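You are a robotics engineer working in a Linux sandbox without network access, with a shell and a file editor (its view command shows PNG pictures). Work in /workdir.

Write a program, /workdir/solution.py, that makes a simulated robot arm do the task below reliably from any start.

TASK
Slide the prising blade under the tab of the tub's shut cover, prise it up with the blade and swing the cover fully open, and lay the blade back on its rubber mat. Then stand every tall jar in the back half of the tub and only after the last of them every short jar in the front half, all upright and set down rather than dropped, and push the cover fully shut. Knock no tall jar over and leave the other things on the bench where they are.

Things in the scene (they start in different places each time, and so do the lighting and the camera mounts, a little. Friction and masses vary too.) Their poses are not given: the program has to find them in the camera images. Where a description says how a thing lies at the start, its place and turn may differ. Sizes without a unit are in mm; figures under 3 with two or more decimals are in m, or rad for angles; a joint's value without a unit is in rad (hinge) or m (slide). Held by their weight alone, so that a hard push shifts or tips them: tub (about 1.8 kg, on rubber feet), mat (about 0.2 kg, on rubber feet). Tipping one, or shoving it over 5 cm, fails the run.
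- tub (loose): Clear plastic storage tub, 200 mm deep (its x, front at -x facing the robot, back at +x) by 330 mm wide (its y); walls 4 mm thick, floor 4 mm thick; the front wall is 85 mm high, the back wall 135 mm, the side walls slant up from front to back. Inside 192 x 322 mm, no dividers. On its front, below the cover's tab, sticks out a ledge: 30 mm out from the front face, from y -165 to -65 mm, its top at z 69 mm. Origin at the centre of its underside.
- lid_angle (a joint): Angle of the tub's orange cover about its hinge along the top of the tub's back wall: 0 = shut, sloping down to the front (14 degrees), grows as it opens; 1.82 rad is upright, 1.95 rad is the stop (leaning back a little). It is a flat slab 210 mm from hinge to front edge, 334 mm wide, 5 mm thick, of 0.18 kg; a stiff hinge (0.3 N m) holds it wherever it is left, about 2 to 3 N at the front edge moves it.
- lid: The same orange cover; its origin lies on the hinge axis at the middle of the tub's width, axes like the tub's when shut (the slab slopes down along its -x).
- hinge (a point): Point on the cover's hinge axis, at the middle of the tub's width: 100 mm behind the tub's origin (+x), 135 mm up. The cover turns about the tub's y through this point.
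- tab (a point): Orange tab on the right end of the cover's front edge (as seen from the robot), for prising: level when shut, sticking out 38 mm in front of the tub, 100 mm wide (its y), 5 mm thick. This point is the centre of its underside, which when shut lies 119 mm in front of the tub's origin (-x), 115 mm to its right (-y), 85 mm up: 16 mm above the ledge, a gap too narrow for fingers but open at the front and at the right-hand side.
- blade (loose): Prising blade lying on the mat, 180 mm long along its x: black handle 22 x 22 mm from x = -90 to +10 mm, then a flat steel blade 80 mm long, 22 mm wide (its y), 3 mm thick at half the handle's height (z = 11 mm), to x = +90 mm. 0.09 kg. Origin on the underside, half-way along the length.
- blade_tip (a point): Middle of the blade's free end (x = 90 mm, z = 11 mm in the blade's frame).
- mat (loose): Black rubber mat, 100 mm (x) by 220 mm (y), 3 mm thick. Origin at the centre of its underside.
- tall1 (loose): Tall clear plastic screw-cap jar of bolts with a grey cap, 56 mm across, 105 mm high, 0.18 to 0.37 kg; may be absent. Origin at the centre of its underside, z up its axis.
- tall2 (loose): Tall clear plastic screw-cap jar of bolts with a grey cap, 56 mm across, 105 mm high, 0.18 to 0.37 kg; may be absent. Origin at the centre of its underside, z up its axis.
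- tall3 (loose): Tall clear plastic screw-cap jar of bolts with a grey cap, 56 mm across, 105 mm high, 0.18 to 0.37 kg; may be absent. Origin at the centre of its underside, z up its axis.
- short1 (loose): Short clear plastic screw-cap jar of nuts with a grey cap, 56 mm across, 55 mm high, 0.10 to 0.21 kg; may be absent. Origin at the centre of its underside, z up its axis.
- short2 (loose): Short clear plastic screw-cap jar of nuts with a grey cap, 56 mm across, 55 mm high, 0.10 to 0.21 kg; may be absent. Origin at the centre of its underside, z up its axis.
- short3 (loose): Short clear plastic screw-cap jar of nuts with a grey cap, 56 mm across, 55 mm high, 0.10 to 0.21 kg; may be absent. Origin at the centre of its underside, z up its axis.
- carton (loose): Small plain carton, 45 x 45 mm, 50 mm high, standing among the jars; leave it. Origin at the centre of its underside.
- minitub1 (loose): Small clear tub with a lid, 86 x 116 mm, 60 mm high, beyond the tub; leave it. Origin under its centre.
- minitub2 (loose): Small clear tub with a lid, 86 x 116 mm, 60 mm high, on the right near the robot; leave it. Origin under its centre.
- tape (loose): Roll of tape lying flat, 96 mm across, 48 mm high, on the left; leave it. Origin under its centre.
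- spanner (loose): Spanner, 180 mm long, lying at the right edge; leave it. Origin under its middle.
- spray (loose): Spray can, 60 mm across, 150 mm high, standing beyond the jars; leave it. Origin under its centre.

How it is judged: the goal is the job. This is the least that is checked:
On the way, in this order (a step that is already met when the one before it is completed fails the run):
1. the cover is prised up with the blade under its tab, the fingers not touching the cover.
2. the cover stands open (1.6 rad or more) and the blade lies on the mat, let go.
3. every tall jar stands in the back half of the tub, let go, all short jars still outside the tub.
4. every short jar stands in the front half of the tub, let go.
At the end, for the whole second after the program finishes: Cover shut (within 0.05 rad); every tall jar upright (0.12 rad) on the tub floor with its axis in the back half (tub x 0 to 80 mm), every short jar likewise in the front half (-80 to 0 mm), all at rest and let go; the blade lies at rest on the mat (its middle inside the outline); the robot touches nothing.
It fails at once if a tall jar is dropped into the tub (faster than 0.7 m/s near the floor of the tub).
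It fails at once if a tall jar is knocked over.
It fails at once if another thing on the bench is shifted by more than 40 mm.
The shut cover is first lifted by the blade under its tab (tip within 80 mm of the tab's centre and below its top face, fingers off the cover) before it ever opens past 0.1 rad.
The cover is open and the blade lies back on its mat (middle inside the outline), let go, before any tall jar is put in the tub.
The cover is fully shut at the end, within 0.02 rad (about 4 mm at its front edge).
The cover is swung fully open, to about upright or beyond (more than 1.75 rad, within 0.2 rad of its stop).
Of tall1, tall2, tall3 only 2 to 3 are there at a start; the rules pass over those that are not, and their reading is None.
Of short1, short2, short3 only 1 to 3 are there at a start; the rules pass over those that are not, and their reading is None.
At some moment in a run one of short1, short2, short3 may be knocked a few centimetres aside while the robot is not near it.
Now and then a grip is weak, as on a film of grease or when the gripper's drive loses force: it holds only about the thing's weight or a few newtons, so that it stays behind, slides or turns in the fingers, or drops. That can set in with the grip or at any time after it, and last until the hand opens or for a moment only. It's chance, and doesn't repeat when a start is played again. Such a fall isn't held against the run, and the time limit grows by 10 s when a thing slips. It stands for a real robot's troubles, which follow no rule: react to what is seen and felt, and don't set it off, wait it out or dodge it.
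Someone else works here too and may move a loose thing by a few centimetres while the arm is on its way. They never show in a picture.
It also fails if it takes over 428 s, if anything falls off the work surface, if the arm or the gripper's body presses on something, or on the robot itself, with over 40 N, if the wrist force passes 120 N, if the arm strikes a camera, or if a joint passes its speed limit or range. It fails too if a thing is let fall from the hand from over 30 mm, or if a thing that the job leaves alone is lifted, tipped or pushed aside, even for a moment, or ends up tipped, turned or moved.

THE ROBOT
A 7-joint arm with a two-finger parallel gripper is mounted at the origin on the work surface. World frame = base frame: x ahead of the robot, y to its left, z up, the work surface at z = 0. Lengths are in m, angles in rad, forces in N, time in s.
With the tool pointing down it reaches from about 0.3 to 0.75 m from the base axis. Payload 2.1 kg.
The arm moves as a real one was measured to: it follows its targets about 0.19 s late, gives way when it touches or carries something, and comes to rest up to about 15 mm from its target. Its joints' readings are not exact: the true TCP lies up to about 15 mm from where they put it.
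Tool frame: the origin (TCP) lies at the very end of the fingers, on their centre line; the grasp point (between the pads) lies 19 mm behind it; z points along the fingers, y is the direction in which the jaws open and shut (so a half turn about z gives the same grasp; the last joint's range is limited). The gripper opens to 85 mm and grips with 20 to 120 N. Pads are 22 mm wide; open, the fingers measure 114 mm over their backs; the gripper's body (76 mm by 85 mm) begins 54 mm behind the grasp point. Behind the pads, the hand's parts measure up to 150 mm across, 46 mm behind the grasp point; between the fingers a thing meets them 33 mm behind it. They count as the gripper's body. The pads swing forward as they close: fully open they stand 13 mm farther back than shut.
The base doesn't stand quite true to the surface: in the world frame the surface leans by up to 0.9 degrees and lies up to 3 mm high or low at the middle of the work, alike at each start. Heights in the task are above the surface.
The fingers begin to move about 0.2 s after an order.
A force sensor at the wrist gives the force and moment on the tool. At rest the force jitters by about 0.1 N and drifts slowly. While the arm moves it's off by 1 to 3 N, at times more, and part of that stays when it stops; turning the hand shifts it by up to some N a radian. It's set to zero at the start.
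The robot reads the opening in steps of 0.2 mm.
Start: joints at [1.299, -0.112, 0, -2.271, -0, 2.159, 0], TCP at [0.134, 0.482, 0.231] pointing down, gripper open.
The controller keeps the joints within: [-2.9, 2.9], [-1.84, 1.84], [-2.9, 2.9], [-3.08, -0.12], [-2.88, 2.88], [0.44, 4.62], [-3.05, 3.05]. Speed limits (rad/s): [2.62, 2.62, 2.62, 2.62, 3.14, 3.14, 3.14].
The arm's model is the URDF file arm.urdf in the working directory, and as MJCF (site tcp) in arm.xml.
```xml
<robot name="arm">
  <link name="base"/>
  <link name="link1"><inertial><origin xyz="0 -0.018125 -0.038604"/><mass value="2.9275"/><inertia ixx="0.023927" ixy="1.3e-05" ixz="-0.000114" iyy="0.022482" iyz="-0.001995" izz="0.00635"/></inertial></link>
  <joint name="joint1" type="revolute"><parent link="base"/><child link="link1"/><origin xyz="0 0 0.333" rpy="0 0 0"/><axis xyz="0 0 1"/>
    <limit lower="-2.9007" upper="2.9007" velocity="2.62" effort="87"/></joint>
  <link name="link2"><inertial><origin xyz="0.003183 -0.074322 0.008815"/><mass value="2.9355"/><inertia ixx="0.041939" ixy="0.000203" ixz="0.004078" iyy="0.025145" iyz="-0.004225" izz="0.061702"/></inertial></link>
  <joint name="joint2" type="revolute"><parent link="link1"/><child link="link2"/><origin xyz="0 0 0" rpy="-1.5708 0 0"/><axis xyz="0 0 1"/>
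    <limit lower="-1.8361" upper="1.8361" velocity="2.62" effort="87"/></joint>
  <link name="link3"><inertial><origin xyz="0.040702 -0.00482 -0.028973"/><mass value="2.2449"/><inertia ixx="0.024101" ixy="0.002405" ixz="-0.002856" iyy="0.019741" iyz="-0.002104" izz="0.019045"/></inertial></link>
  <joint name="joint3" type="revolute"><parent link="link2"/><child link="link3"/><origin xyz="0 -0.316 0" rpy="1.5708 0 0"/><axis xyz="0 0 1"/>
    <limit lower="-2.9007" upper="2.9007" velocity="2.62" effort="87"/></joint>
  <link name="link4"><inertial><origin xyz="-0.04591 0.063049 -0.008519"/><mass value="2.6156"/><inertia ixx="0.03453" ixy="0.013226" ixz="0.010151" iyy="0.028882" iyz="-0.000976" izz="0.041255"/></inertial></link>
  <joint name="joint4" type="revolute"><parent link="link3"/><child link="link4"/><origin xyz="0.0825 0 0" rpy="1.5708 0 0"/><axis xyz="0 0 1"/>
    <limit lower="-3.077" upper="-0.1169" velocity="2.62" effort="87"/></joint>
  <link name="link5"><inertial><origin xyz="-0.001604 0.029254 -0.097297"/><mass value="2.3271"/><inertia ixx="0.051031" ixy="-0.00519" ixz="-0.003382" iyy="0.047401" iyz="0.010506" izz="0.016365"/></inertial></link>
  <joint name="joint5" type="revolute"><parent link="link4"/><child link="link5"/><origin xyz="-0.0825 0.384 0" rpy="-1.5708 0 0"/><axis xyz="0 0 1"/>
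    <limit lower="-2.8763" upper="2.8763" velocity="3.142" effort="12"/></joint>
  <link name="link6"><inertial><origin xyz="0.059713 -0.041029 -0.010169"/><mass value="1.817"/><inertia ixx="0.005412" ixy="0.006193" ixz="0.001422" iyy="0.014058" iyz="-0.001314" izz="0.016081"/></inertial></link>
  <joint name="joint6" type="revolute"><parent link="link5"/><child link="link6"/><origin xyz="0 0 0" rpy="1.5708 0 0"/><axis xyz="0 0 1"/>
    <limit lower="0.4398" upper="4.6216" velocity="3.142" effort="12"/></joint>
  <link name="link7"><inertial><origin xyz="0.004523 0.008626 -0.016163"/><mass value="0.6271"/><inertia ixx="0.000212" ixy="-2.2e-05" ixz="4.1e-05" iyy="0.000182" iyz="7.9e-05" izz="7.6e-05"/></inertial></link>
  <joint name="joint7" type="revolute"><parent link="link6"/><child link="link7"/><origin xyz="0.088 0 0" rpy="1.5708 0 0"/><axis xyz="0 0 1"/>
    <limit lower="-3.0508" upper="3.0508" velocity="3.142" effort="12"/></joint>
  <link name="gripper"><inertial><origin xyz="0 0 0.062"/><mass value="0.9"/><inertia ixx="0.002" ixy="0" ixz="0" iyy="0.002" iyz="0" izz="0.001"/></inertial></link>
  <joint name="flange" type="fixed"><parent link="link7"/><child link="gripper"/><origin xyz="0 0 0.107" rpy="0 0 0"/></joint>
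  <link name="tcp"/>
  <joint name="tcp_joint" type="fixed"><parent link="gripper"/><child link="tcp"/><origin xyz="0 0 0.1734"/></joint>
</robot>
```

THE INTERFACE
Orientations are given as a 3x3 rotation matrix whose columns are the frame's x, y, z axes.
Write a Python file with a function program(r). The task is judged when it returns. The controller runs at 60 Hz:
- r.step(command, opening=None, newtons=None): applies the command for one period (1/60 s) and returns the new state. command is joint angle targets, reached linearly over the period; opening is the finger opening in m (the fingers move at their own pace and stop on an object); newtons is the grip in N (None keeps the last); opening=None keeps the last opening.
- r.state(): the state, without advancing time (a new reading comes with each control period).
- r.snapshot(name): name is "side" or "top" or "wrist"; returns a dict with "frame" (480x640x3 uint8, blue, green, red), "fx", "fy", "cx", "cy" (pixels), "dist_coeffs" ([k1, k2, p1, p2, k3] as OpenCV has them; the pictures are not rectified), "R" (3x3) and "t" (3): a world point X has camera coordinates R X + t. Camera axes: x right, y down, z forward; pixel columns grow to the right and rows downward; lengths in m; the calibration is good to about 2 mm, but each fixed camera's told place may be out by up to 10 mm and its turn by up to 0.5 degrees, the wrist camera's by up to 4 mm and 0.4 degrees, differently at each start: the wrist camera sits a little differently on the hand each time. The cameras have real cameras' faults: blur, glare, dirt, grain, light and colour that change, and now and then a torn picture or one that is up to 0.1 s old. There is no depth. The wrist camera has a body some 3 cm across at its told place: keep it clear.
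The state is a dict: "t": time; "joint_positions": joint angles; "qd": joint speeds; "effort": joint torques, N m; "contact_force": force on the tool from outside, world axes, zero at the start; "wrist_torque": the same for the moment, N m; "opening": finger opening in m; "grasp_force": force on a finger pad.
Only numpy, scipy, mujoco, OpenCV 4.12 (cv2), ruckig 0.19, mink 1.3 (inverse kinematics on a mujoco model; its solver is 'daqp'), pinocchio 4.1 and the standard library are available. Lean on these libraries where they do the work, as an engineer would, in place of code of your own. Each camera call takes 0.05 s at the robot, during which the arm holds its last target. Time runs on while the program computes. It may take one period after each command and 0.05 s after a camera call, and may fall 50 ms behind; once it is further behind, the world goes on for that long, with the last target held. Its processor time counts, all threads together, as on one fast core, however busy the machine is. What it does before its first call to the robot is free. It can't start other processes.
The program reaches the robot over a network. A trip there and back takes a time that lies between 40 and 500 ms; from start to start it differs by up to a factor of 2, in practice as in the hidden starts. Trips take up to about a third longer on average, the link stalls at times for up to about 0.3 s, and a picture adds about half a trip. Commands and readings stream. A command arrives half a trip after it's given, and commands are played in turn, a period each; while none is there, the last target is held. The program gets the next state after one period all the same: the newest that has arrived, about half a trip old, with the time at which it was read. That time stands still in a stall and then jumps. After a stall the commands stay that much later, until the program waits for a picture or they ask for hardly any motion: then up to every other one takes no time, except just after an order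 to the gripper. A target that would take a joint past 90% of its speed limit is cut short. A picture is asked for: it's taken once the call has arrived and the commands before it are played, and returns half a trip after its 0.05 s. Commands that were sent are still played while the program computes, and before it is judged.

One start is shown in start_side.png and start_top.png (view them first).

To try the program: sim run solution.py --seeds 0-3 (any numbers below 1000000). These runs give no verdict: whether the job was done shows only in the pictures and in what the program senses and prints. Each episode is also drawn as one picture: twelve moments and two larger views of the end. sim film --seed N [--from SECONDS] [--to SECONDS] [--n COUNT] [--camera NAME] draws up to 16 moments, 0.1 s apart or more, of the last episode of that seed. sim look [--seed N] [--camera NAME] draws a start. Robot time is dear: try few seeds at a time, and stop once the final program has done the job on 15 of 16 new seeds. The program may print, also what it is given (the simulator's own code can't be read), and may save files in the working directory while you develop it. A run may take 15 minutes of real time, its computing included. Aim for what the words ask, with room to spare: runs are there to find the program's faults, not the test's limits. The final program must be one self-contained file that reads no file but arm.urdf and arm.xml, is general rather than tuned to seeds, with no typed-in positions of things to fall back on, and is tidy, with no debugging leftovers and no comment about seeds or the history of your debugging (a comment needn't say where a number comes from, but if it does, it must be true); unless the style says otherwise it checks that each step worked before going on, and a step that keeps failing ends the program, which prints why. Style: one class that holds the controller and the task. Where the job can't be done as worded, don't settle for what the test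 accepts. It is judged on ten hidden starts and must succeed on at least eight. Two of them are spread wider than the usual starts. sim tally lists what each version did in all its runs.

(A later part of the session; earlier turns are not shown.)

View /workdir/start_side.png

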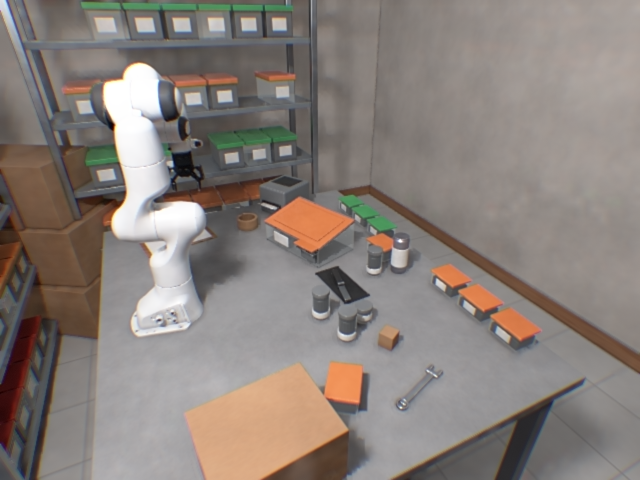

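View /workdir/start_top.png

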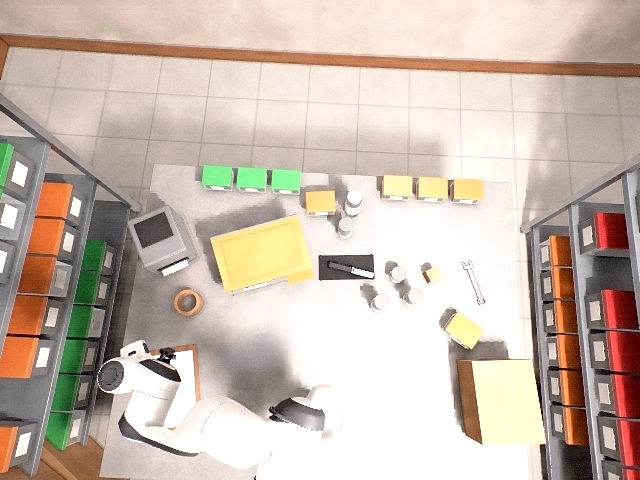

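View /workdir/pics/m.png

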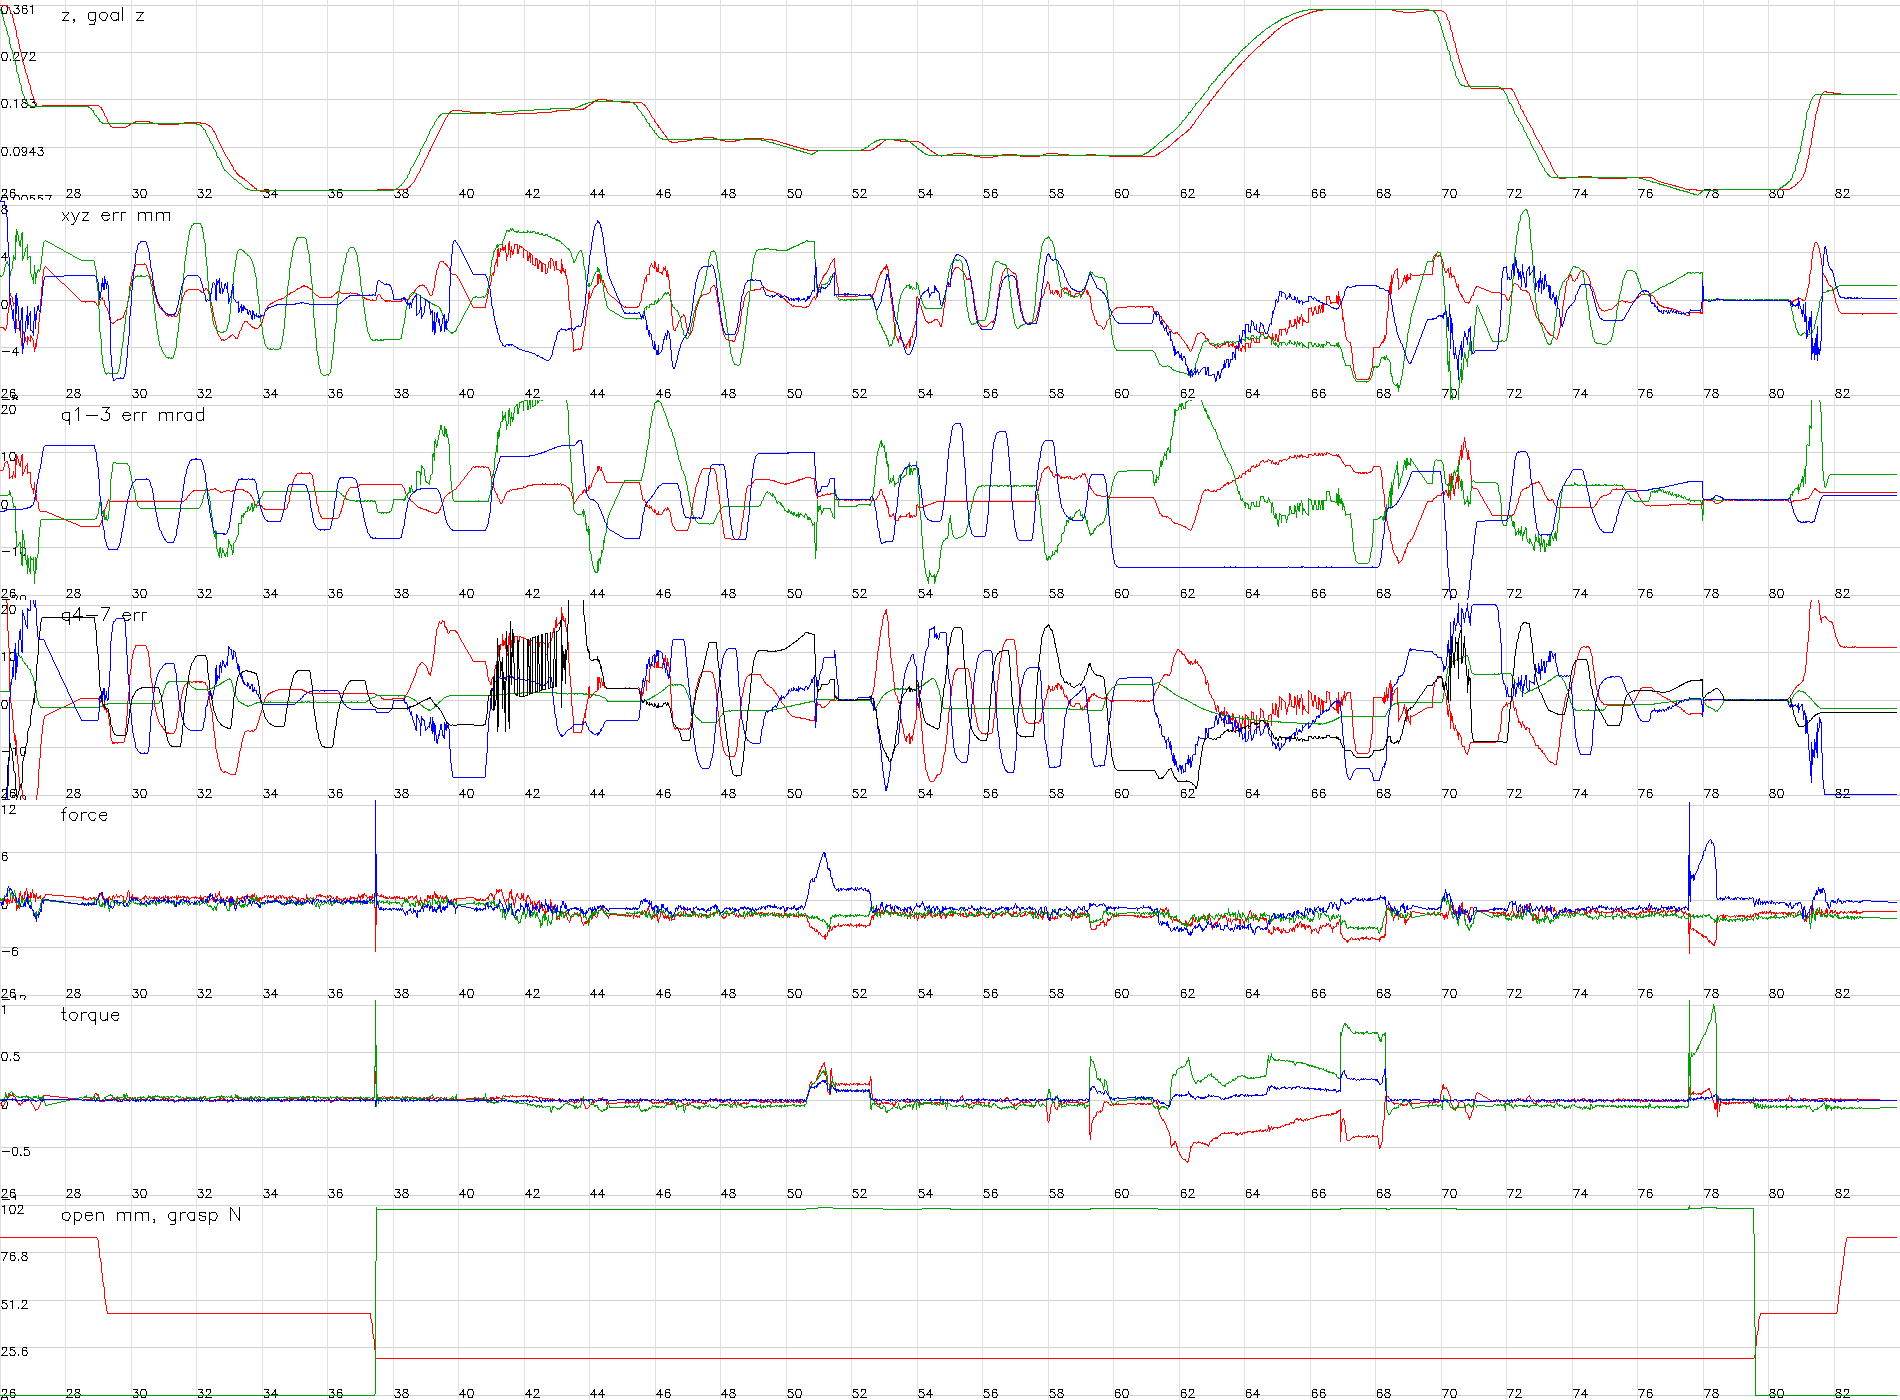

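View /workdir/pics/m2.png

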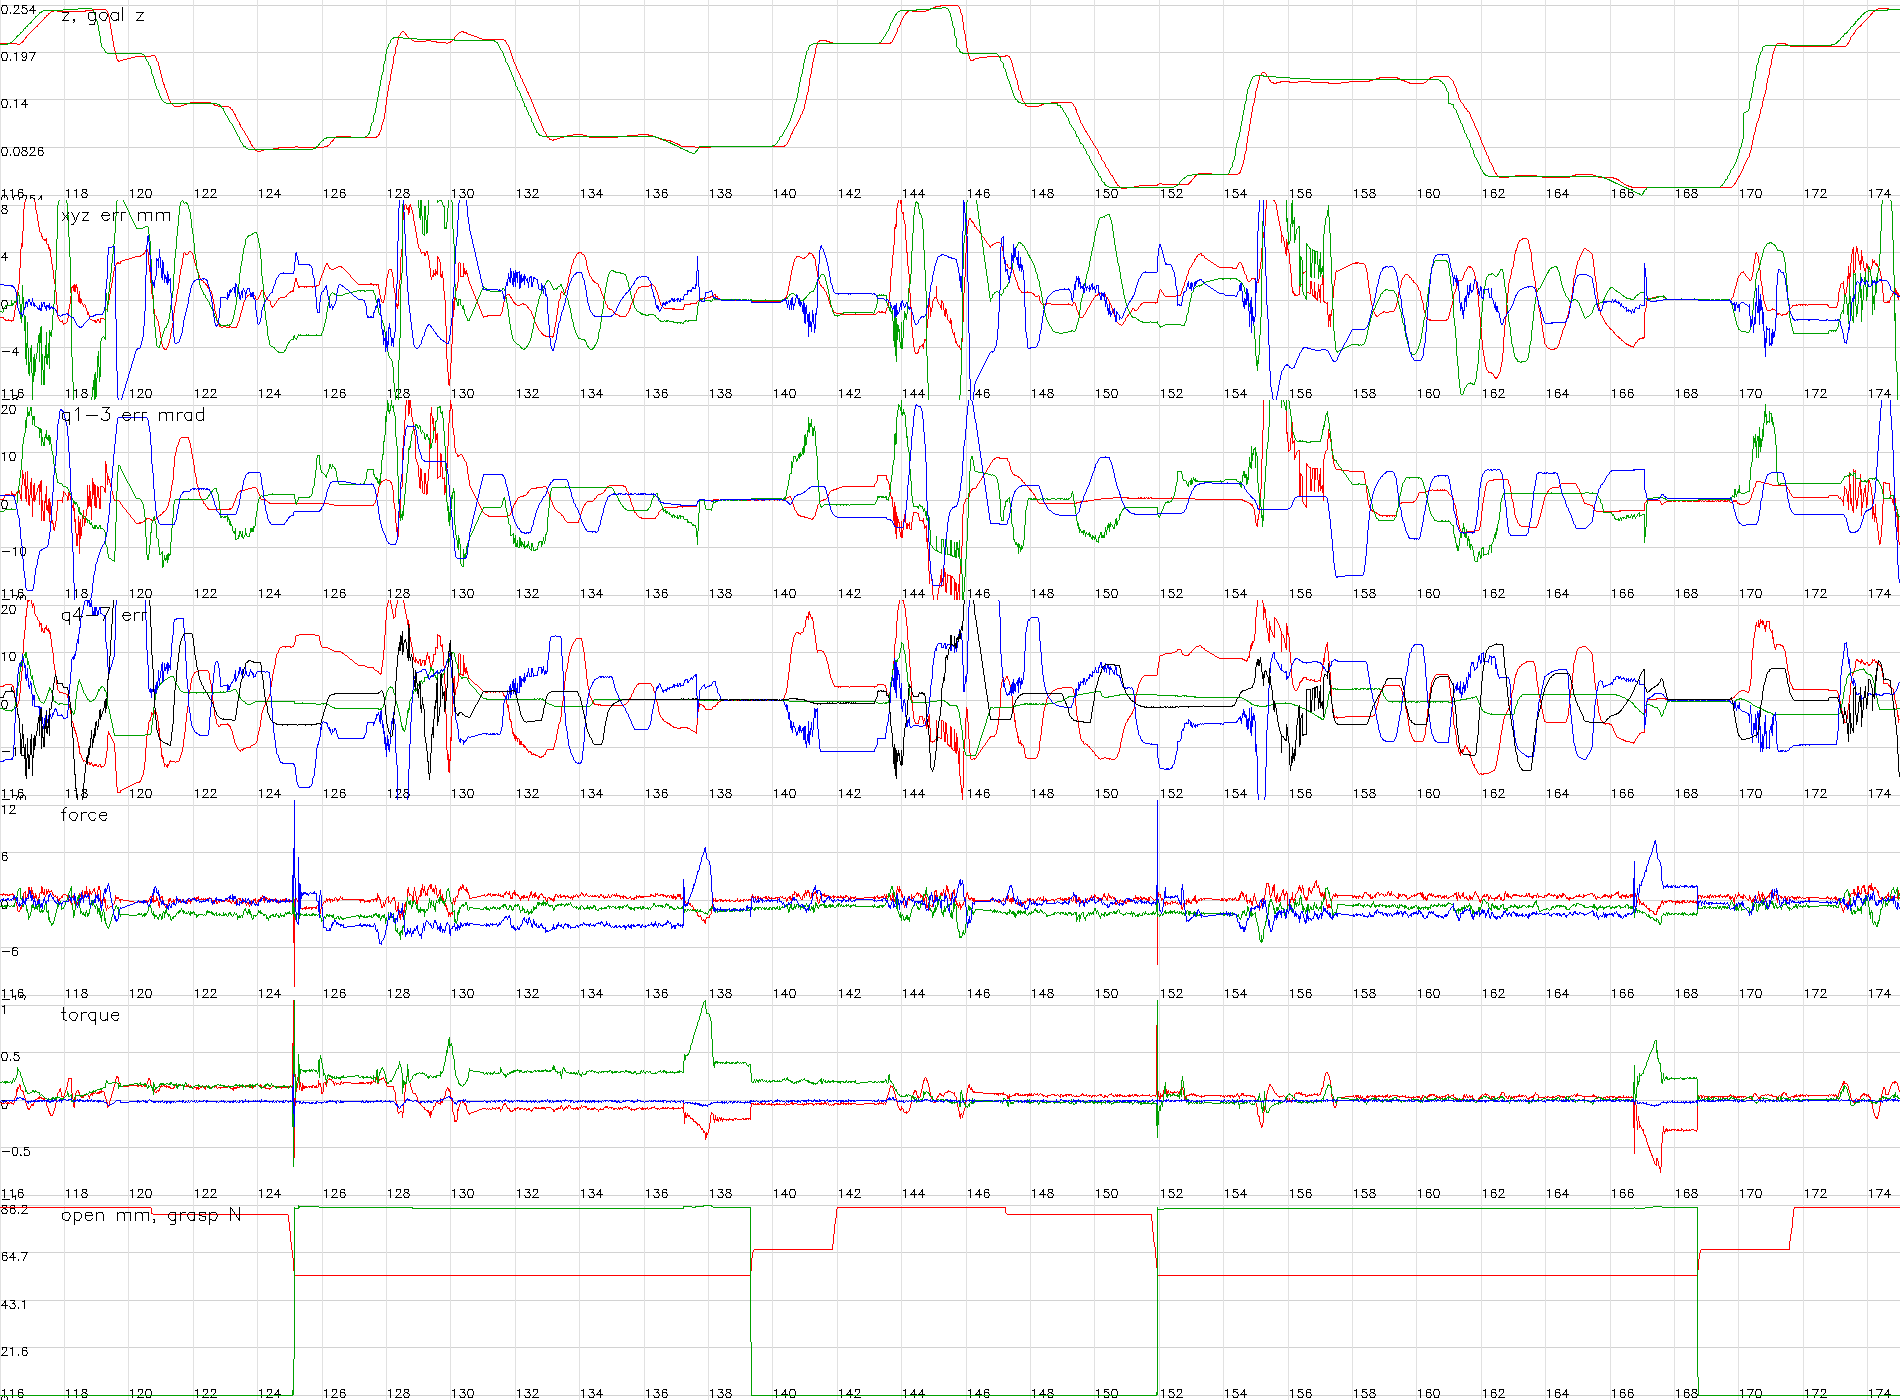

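```bash
cd /workdir; python - <<'E'
s=open('dev/survey.py').read()
s=s[:s.index('def program')]+'''
def program(r):
    s=r.state(); q=np.array(s['joint_positions']); log=[]
    for p in [(.42,.1,.3),(.62,-.2,.28)]:
        g=ik(np.array(p),down(0),q); n=150
        for i in range(n):
            u=(i+1)/n; c=q+(g-q)*(10*u**3-15*u**4+6*u**5); s=r.step(c)
        q=g; w=np.array([.17,.13,.21,.19,.23,.15,.11])*2*np.pi
        for i in range(900):
            t=i/60; env=min(1,t,15-t)
            c=q+env*(np.array([.05,.05,.06,.06,.08,.08,.08])*np.sin(w*t)+.02*np.sin(3.7*w[::-1]*t)*(t>9))
            s=r.step(c); log.append((c,s))
    k=0
    while os.path.exists(f'data/fr{k}.pkl'): k+=1
    pickle.dump(log,open(f'data/fr{k}.pkl','wb'))
'''
open('dev/fric.py','w').write(s)
E
sim run dev/fric.py --seeds 3-4
cat > dev/ident4.py <<'E'
import pickle,sys,numpy as np,mujoco,cv2
from survey import *
from scipy.signal import savgol_filter
np.set_printoptions(precision=3,suppress=True,linewidth=200)
KQ=np.array([50.5,54,30,39.5,23.6,14,5.8]); rows=[]
for f in range(2):
  LL=pickle.load(open(f'data/fr{f}.pkl','rb'))
  for log in (LL[:900],LL[900:]):
    C=np.array([c for c,s in log]); S=[s for c,s in log]
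    T=np.array([s['t'] for s in S]);Q=np.array([s['joint_positions'] for s in S]);V=np.array([s['qd'] for s in S]);E=np.array([s['effort'] for s in S])
    acc=savgol_filter(V,9,2,deriv=1,delta=1/60,axis=0); F=[];G=[];Js=[]
    for i in range(len(T)):
        d.qpos[:]=Q[i];d.qvel[:]=V[i];d.qacc[:]=acc[i];mujoco.mj_inverse(m,d);F.append(E[i]-d.qfrc_inverse)
        d.qvel[:]=0;mujoco.mj_forward(m,d);G.append(d.qfrc_bias.copy());J=np.zeros((6,7));mujoco.mj_jacSite(m,d,J[:3],J[3:],0);Js.append(J)
    F=np.array(F);o=[];ims=[]
    for j in range(7):
        k=(abs(V[:,j])>.008); k[:60]=0
        A=np.c_[np.sign(V[k,j]),V[k,j],np.ones(k.sum())];o.append(np.linalg.lstsq(A,F[k,j],rcond=None)[0])
        im=np.full((280,280,3),255,np.uint8); cv2.line(im,(140,0),(140,280),(200,)*3);cv2.line(im,(0,140),(280,140),(200,)*3)
        for v,t in zip(V[60:,j],F[60:,j]): cv2.circle(im,(int(140+v*1000),int(140-t*80)),1,(200,0,0),-1)
        ims.append(im)
    rows.append(np.hstack(ims)); print(np.array(o).T)
    best=None
    for D in range(8,40):
        A=[];b=[]
        for i in range(60,900,2):
            J=Js[i];v=V[i];k=int(np.clip(round((T[i]-np.median(T-np.arange(900)/60))*60)-D,0,899));e=C[k]-Q[i]
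            A.append(np.c_[np.diag(e),J[:3].T@J[:3]@e,J[3:].T@J[3:]@e,-np.diag(v),-J[:3].T@J[:3]@v,-J[3:].T@J[3:]@v,np.eye(7)]);b.append(E[i]-G[i])
        A=np.vstack(A);b=np.concatenate(b);x=np.linalg.lstsq(A,b,rcond=None)[0];e=np.std(A@x-b)
        if best is None or e<best[0]: best=(e,D,x)
    print(best)
cv2.imwrite('pics/m.png',np.vstack(rows))
E
python dev/ident4.py
```

View /workdir/pics/m.png

```text
seed 3: ran (36.46 s)
  peaks (forces smoothed over 0.04 s; joint_speed as a share of its limit): {'wrist_N': 1.7, 'joint_speed': 0.3}
seed 4: ran (36.51 s)
  peaks (forces smoothed over 0.04 s; joint_speed as a share of its limit): {'wrist_N': 1.71, 'joint_speed': 0.3}
seed 3 drawn, picture: /workdir/pics/film_9_3.png
seed 4 drawn, picture: /workdir/pics/film_9_4.png
2 run
[[ 0.696  0.902  0.628  0.828  0.872  0.759  0.351]
 [ 0.855  0.813  0.126  0.51   0.074  0.438  0.002]
 [ 0.241 -0.676  0.285 -0.421  0.204 -0.121  0.001]]
(np.float64(0.2412441706076601), 26, array([52.163, 51.226, 27.908, 33.836, 28.407, 23.179, 11.494, 86.191,  8.848,  8.325,  7.023,  3.548,  7.039,  4.287,  1.739,  0.815, -5.891,  1.702,  0.22 , -0.078,  0.29 , -0.061,  0.079, -0.06 ,
       -0.003]))
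[[ 0.744  1.165  0.652  0.849  0.874  0.772  0.355]
 [ 0.79   0.328  0.185  0.382  0.133  0.263 -0.016]
 [ 0.031 -0.561 -0.039 -0.403  0.132 -0.152  0.001]]
(np.float64(0.2591938365159486), 22, array([ 81.007,  50.785,  25.865,  14.492,  39.009,  29.269,  13.914, 209.176,   1.651,  10.989,   3.977,   5.   ,   0.601,   6.938,   5.822,   0.875,  20.913,  -0.606,   0.146,  -0.203,   0.051,
        -0.199,   0.061,  -0.034,   0.008]))
[[ 0.741  0.915  0.623  0.846  0.871  0.767  0.352]
 [ 0.021  0.456  0.112  0.295  0.091  0.312 -0.023]
 [ 0.254 -0.683  0.286 -0.416  0.206 -0.119  0.001]]
(np.float64(0.20752716022694262), 22, array([ 54.588,  52.758,  32.705,  30.242,  32.937,  24.784,  12.284, 157.788,   9.298,   8.342,   7.663,   3.983,   5.961,   5.407,   3.564,   1.407,   5.598,   1.247,   0.142,  -0.076,   0.237,
        -0.086,   0.032,  -0.053,  -0.01 ]))
[[ 0.778  1.146  0.665  0.848  0.873  0.767  0.352]
 [ 0.057  0.842  0.054  0.407  0.14   0.33  -0.005]
 [ 0.03  -0.558 -0.041 -0.41   0.133 -0.152 -0.001]]
(np.float64(0.259964005719759), 20, array([ 82.953,  51.304,  26.48 ,  14.395,  39.421,  29.579,  13.996, 215.513,   1.057,  11.283,   4.211,   5.187,   0.69 ,   6.932,   5.947,   0.794,  21.137,  -0.722,   0.16 ,  -0.202,   0.064,
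        -0.192,   0.068,  -0.029,   0.009]))
```

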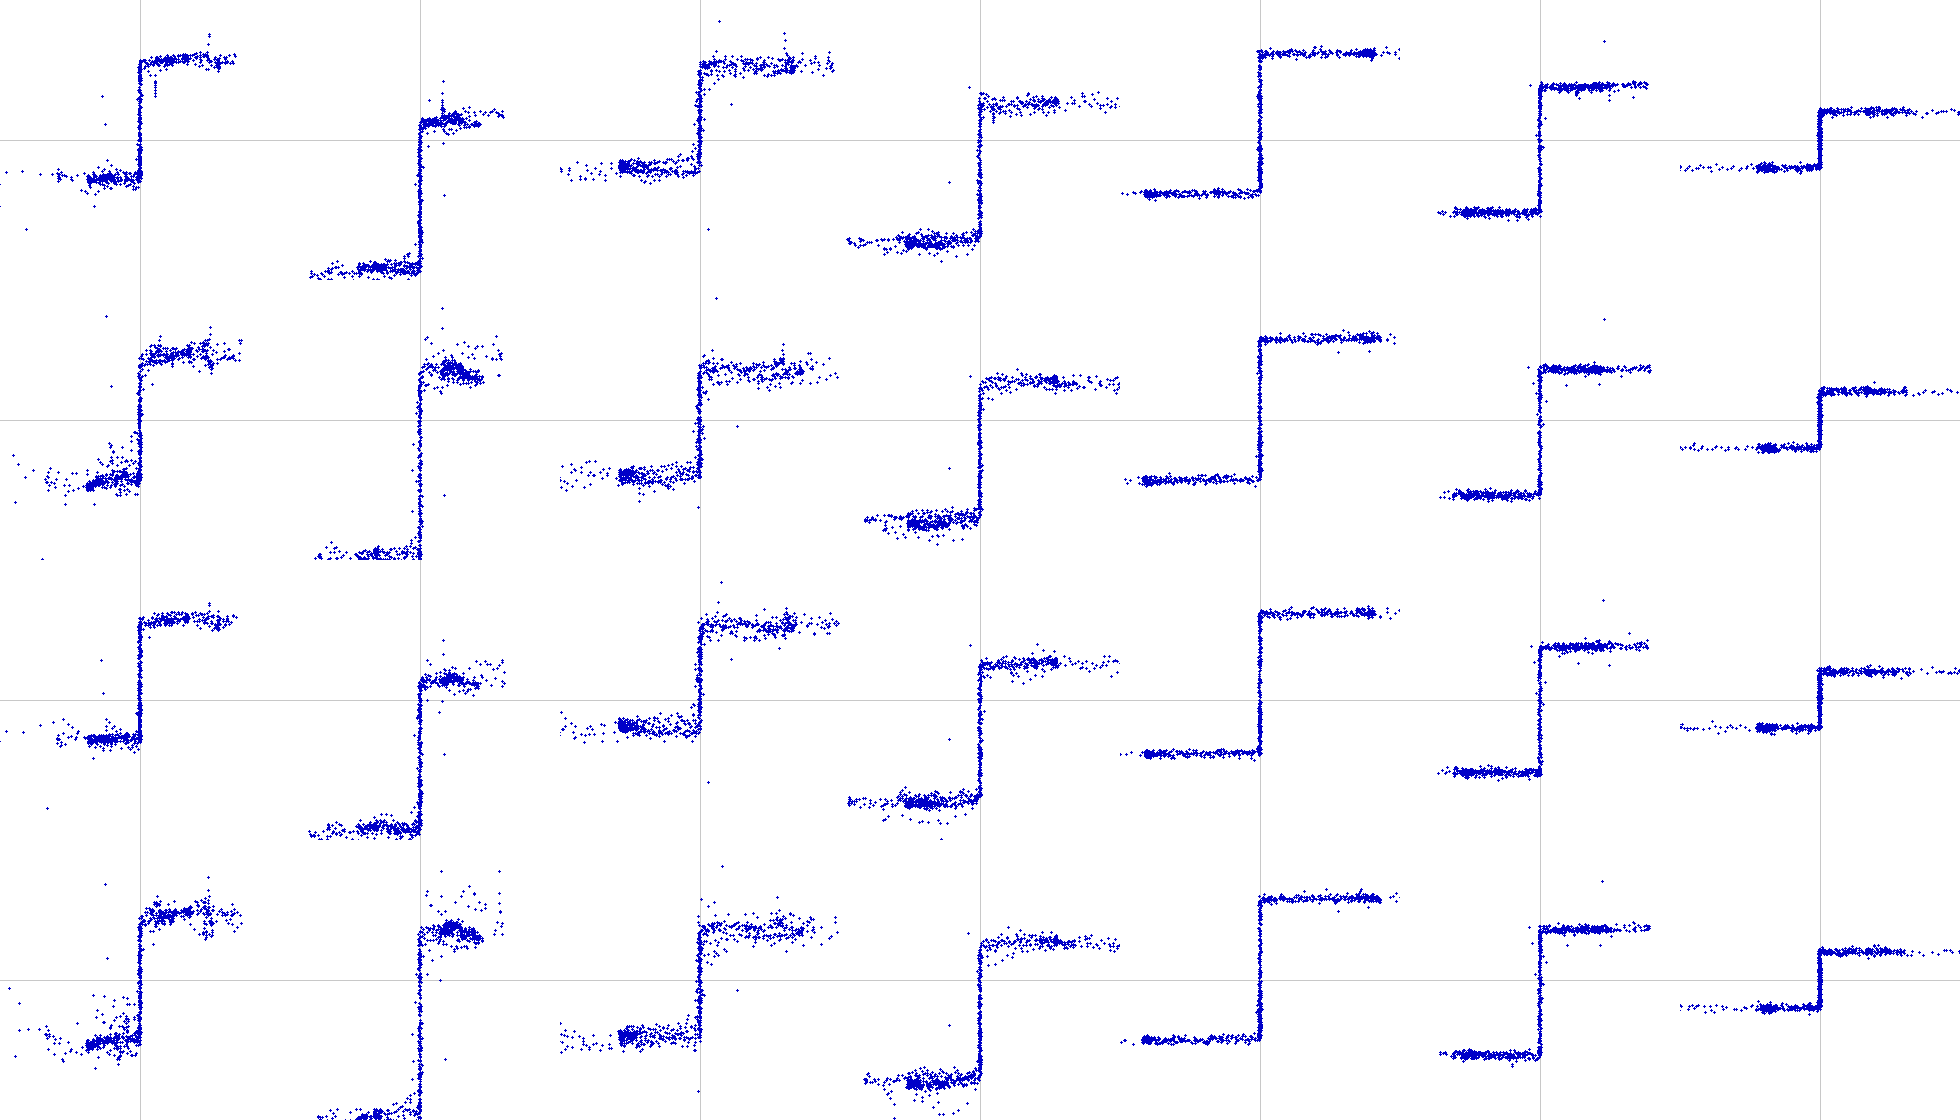

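```bash
cd /workdir; cat > dev/ident5.py <<'E'
import pickle,sys,numpy as np,mujoco,cv2
from survey import *
np.set_printoptions(precision=3,suppress=True,linewidth=200)
def jac(q,off):
    d.qpos[:]=q;d.qvel[:]=0;mujoco.mj_forward(m,d);J=np.zeros((6,7));mujoco.mj_jac(m,d,J[:3],J[3:],d.site_xpos[0]-off*d.site_xmat[0].reshape(3,3)[:,2],8);return J,d.qfrc_bias.copy()
R=[]
for f in (1,2): R+=[(c,s) for c,s in pickle.load(open(f'data/id{f}.pkl','rb')) if abs(s['qd']).max()<.01][::3]
for f in range(6):
    log,p=pickle.load(open(f'data/sv{f}.pkl','rb')); T=np.array([s['t'] for c,s in log])
    for a in p[3:]:
        i=np.searchsorted(T,a['state']['t']-.01)-1
        if abs(a['state']['qd']).max()<.004 and f==0 or (abs(a['state']['qd']).max()<.003): R.append((log[i][0],a['state']))
for off in(0,.1,.1734,.22,.28):
    A=[];b=[]
    for c,s in R:
        J,g=jac(s['joint_positions'],off);e=c-s['joint_positions'];A.append(np.c_[np.diag(e),J[:3].T@J[:3]@e,J[3:].T@J[3:]@e,np.eye(7)]);b.append(s['effort']-g)
    A=np.vstack(A);b=np.concatenate(b);x=np.linalg.lstsq(A,b,rcond=None)[0];print(off,len(R),np.std(A@x-b),x)
AA=[];bb=[]
for f in range(2):
  LL=pickle.load(open(f'data/fr{f}.pkl','rb'))
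  for log in (LL[:900],LL[900:]):
    C=np.array([c for c,s in log]); S=[s for c,s in log]
    T=np.array([s['t'] for s in S]);Q=np.array([s['joint_positions'] for s in S]);V=np.array([s['qd'] for s in S]);E=np.array([s['effort'] for s in S])
    JG=[jac(q,.1734) for q in Q]; K0=np.array([40,30,50,25,35,25,10.])
    for a in range(60,840,120):
      best=None
      for D in range(8,45):
        A=[];b=[]
        for i in range(a,a+120,2):
            J,g=JG[i];v=V[i];k=int(np.clip(round((T[i]-np.median(T-np.arange(900)/60))*60)-D,0,899));e=C[k]-Q[i]
            A.append(np.c_[np.diag(e),J[:3].T@J[:3]@e,J[3:].T@J[3:]@e,-np.diag(v),-J[:3].T@J[:3]@v,-J[3:].T@J[3:]@v,np.eye(7)]);b.append(E[i]-g)
        A=np.vstack(A);b=np.concatenate(b);x=np.linalg.lstsq(A,b,rcond=None)[0];e=np.std(A@x-b)
        if best is None or e<best[0]: best=(e,D,A,b)
      print(best[1],round(best[0],2),end='; '); AA.append(best[2]);bb.append(best[3])
A=np.vstack(AA);b=np.concatenate(bb);x=np.linalg.lstsq(A,b,rcond=None)[0];print('\n',np.std(A@x-b),x)
E
python dev/ident5.py
```

```text
0 159 0.09902027950390486 [ 25.526  33.851  71.408  44.216  26.728  18.048  10.688 200.199  13.624   0.033  -0.49    0.113   0.06    0.03   -0.031  -0.018]
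0.1 159 0.071015023521452 [ 26.643  32.556  65.561  35.205  29.821  21.072   8.824 304.69   15.791   0.082  -0.423   0.148   0.009   0.031  -0.032  -0.022]
0.1734 159 0.051749786246529116 [ 31.486  26.192  55.831  28.063  33.798  24.147   8.695 391.498  15.941   0.139  -0.378   0.188  -0.057   0.023  -0.058  -0.022]
0.22 159 0.06170271470623907 [ 36.805  18.962  48.147  26.182  36.629  25.82    9.721 416.571  14.748   0.173  -0.375   0.211  -0.103   0.012  -0.094  -0.02 ]
0.28 159 0.09785418865857859 [ 43.609   9.331  41.593  30.054  38.917  26.384  11.857 372.279  12.265   0.187  -0.42    0.222  -0.135  -0.004  -0.148  -0.015]
17 0.11; 29 0.04; 29 0.04; 29 0.04; 28 0.15; 29 0.05; 29 0.04; 23 0.07; 23 0.05; 24 0.05; 22 0.05; 22 0.22; 23 0.07; 23 0.06; 20 0.04; 21 0.03; 24 0.06; 24 0.04; 24 0.06; 24 0.05; 24 0.04; 20 0.07; 21 0.04; 22 0.04; 21 0.04; 20 0.23; 21 0.06; 21 0.05; 
 0.2172943106245225 [ 44.297  35.684  39.423  26.352  34.717  27.653  11.122 282.049   9.618   6.446   6.613   5.09    5.192   3.777   2.102   0.932  22.079   0.901   0.257  -0.2     0.262  -0.091   0.055  -0.074
  -0.018]
```

```bash
cd /workdir; python - <<'E'
s=open('solution.py').read()
def rep(a,b):
    global s
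    assert s.count(a)>=1,a
    s=s.replace(a,b)
a=s.index('# The arm. St');b=s.index('JOINT_SPEED =')
s=s[:a]+'''# The arm as a joint spring plus a spring at the flange; rounded values that agree with its logged torques.
DT = 1 / 60
JOINT_STIFFNESS = np.array([40.0, 30, 50, 25, 35, 25, 10])
JOINT_DAMPING = np.array([4.0, 6, 5, 5, 3, 2, 1])
FLANGE_STIFFNESS = np.array([400.0] * 3 + [15.0] * 3)
FLANGE_DAMPING = np.array([37.0] * 3 + [2.0] * 3)
FRICTION = np.array([0.70, 0.90, 0.60, 0.80, 0.80, 0.73, 0.33])
SAG_TORQUE = np.array([0, -0.32, 0, -0.35, 0.1, -0.07, 0])
'''+s[b:]
rep('mujoco.mj_jacSite(self.model, self.data, jacobian[:3], jacobian[3:], 0)','mujoco.mj_jacBody(self.model, self.data, jacobian[:3], jacobian[3:], self.model.body("gripper").id)')
rep('''jacobian.T * TOOL_STIFFNESS @ jacobian
        torque = FRICTION * self.friction_sign + SAG_TORQUE + jacobian[2] * self.weight + inertial
        target = goal + LAG * speed + self.trim''','''jacobian.T * FLANGE_STIFFNESS @ jacobian
        damping = np.diag(JOINT_DAMPING) + jacobian.T * FLANGE_DAMPING @ jacobian
        torque = FRICTION * self.friction_sign + SAG_TORQUE + jacobian[2] * self.weight + damping @ speed + inertial
        target = goal + self.trim''')
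open('solution.py','w').write(s)
s=open('dev/ctl.py').read()
rep("mujoco.mj_jacSite(s.m,s.d,J[:3],J[3:],0)","mujoco.mj_jacBody(s.m,s.d,J[:3],J[3:],8)");rep("TOOL_ST","FLANGE_ST")
rep("np.diag([8,10.2,6,8.2,3,1.5,1])+J.T*np.array([8]*3+[3.]*3)@J","np.diag(JOINT_DAMPING)+J.T*FLANGE_DAMPING@J")
rep("[.85,.85,.7,.83,.6,.8,.35]","[.75,1,.64,.84,.87,.77,.35]");rep("(36,1.15),(5,.85)","(36,1.05),(5,.95)")
open('dev/ctl.py','w').write(s)
E
cat >> dev/ident5.py <<'E'
x0=np.r_[40,30,50,25,35,25,10,400,15,4,6,5,5,3,2,1,37,2]
r=(b-A[:,:18]@x0).reshape(-1,7); print('median abs resid',np.median(abs(r-np.median(r,0)),0))
E
python dev/ident5.py | tail -1;OMP_NUM_THREADS=1 python dev/ctl.py
```

```text
median abs resid [0.108 0.107 0.088 0.059 0.055 0.027 0.025]
20 0.005 1.7 0.2 [ 0.4  0.9 -0.4  1.5  0.3] descent dev [0.5 0.8] -0.09941536415902372
20 0.008 2.3 0.3 [-0.5  0.5  0.  -1.2 -0.2] descent dev [0.4 0.4] -0.09949182695594658
20 0.005 2.1 0.3 [ 0.4 -0.2 -0.7  1.6 -0.9] descent dev [0.4 0.2] -0.09948393480353526
20 0.009 2.6 0.2 [-0.1 -0.7 -0.1 -2.   0.6] descent dev [0.2 0.8] -0.09952480900102673
20 0.006 2.1 0.2 [ 0.2  0.1 -0.8  2.2 -0.1] descent dev [0.3 0.2] -0.0995576090618375
1.3803406478777118
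36 0.004 1.7 1.1 [ 0.6  0.8 -0.5  1.6  0.8] descent dev [0.6 0.8] -0.09876101324847947
36 0.008 2.3 0.5 [-0.4  0.4  0.9 -2.8 -0.4] descent dev [0.3 0.3] -0.0994028973804034
36 0.005 2.1 1.2 [ 0.9 -0.4 -0.7  2.5 -0.6] descent dev [0.9 0.5] -0.09883863378963118
36 0.009 2.6 0.5 [-0.2 -0.9  0.7 -1.6  2.1] descent dev [0.4 0.7] -0.09901623677910984
36 0.006 2.1 0.5 [ 0.6  0.1 -0.5  3.2 -0.7] descent dev [0.6 0.2] -0.09942607059025596
1.3805406707601562
5 0.004 1.7 0.6 [ 0.7 -0.9  0.3 -2.5 -0.1] descent dev [0.6 0.7] -0.10043818597090098
5 0.008 2.3 0.6 [-0.1 -1.2 -0.2  0.7  0.3] descent dev [0.1 1.1] -0.09955091861066181
5 0.005 2.1 0.0 [-0.3 -0.1 -0.1 -1.3 -0.4] descent dev [0.5 0.2] -0.09943852907784975
5 0.009 2.6 0.6 [0.  1.1 0.1 3.1 0.1] descent dev [0.3 1.1] -0.1003904502312995
5 0.006 2.1 0.0 [-0.1  0.2 -0.9  2.3  0.3] descent dev [0.2 0.2] -0.10043538438951699
1.3798500123755055
```

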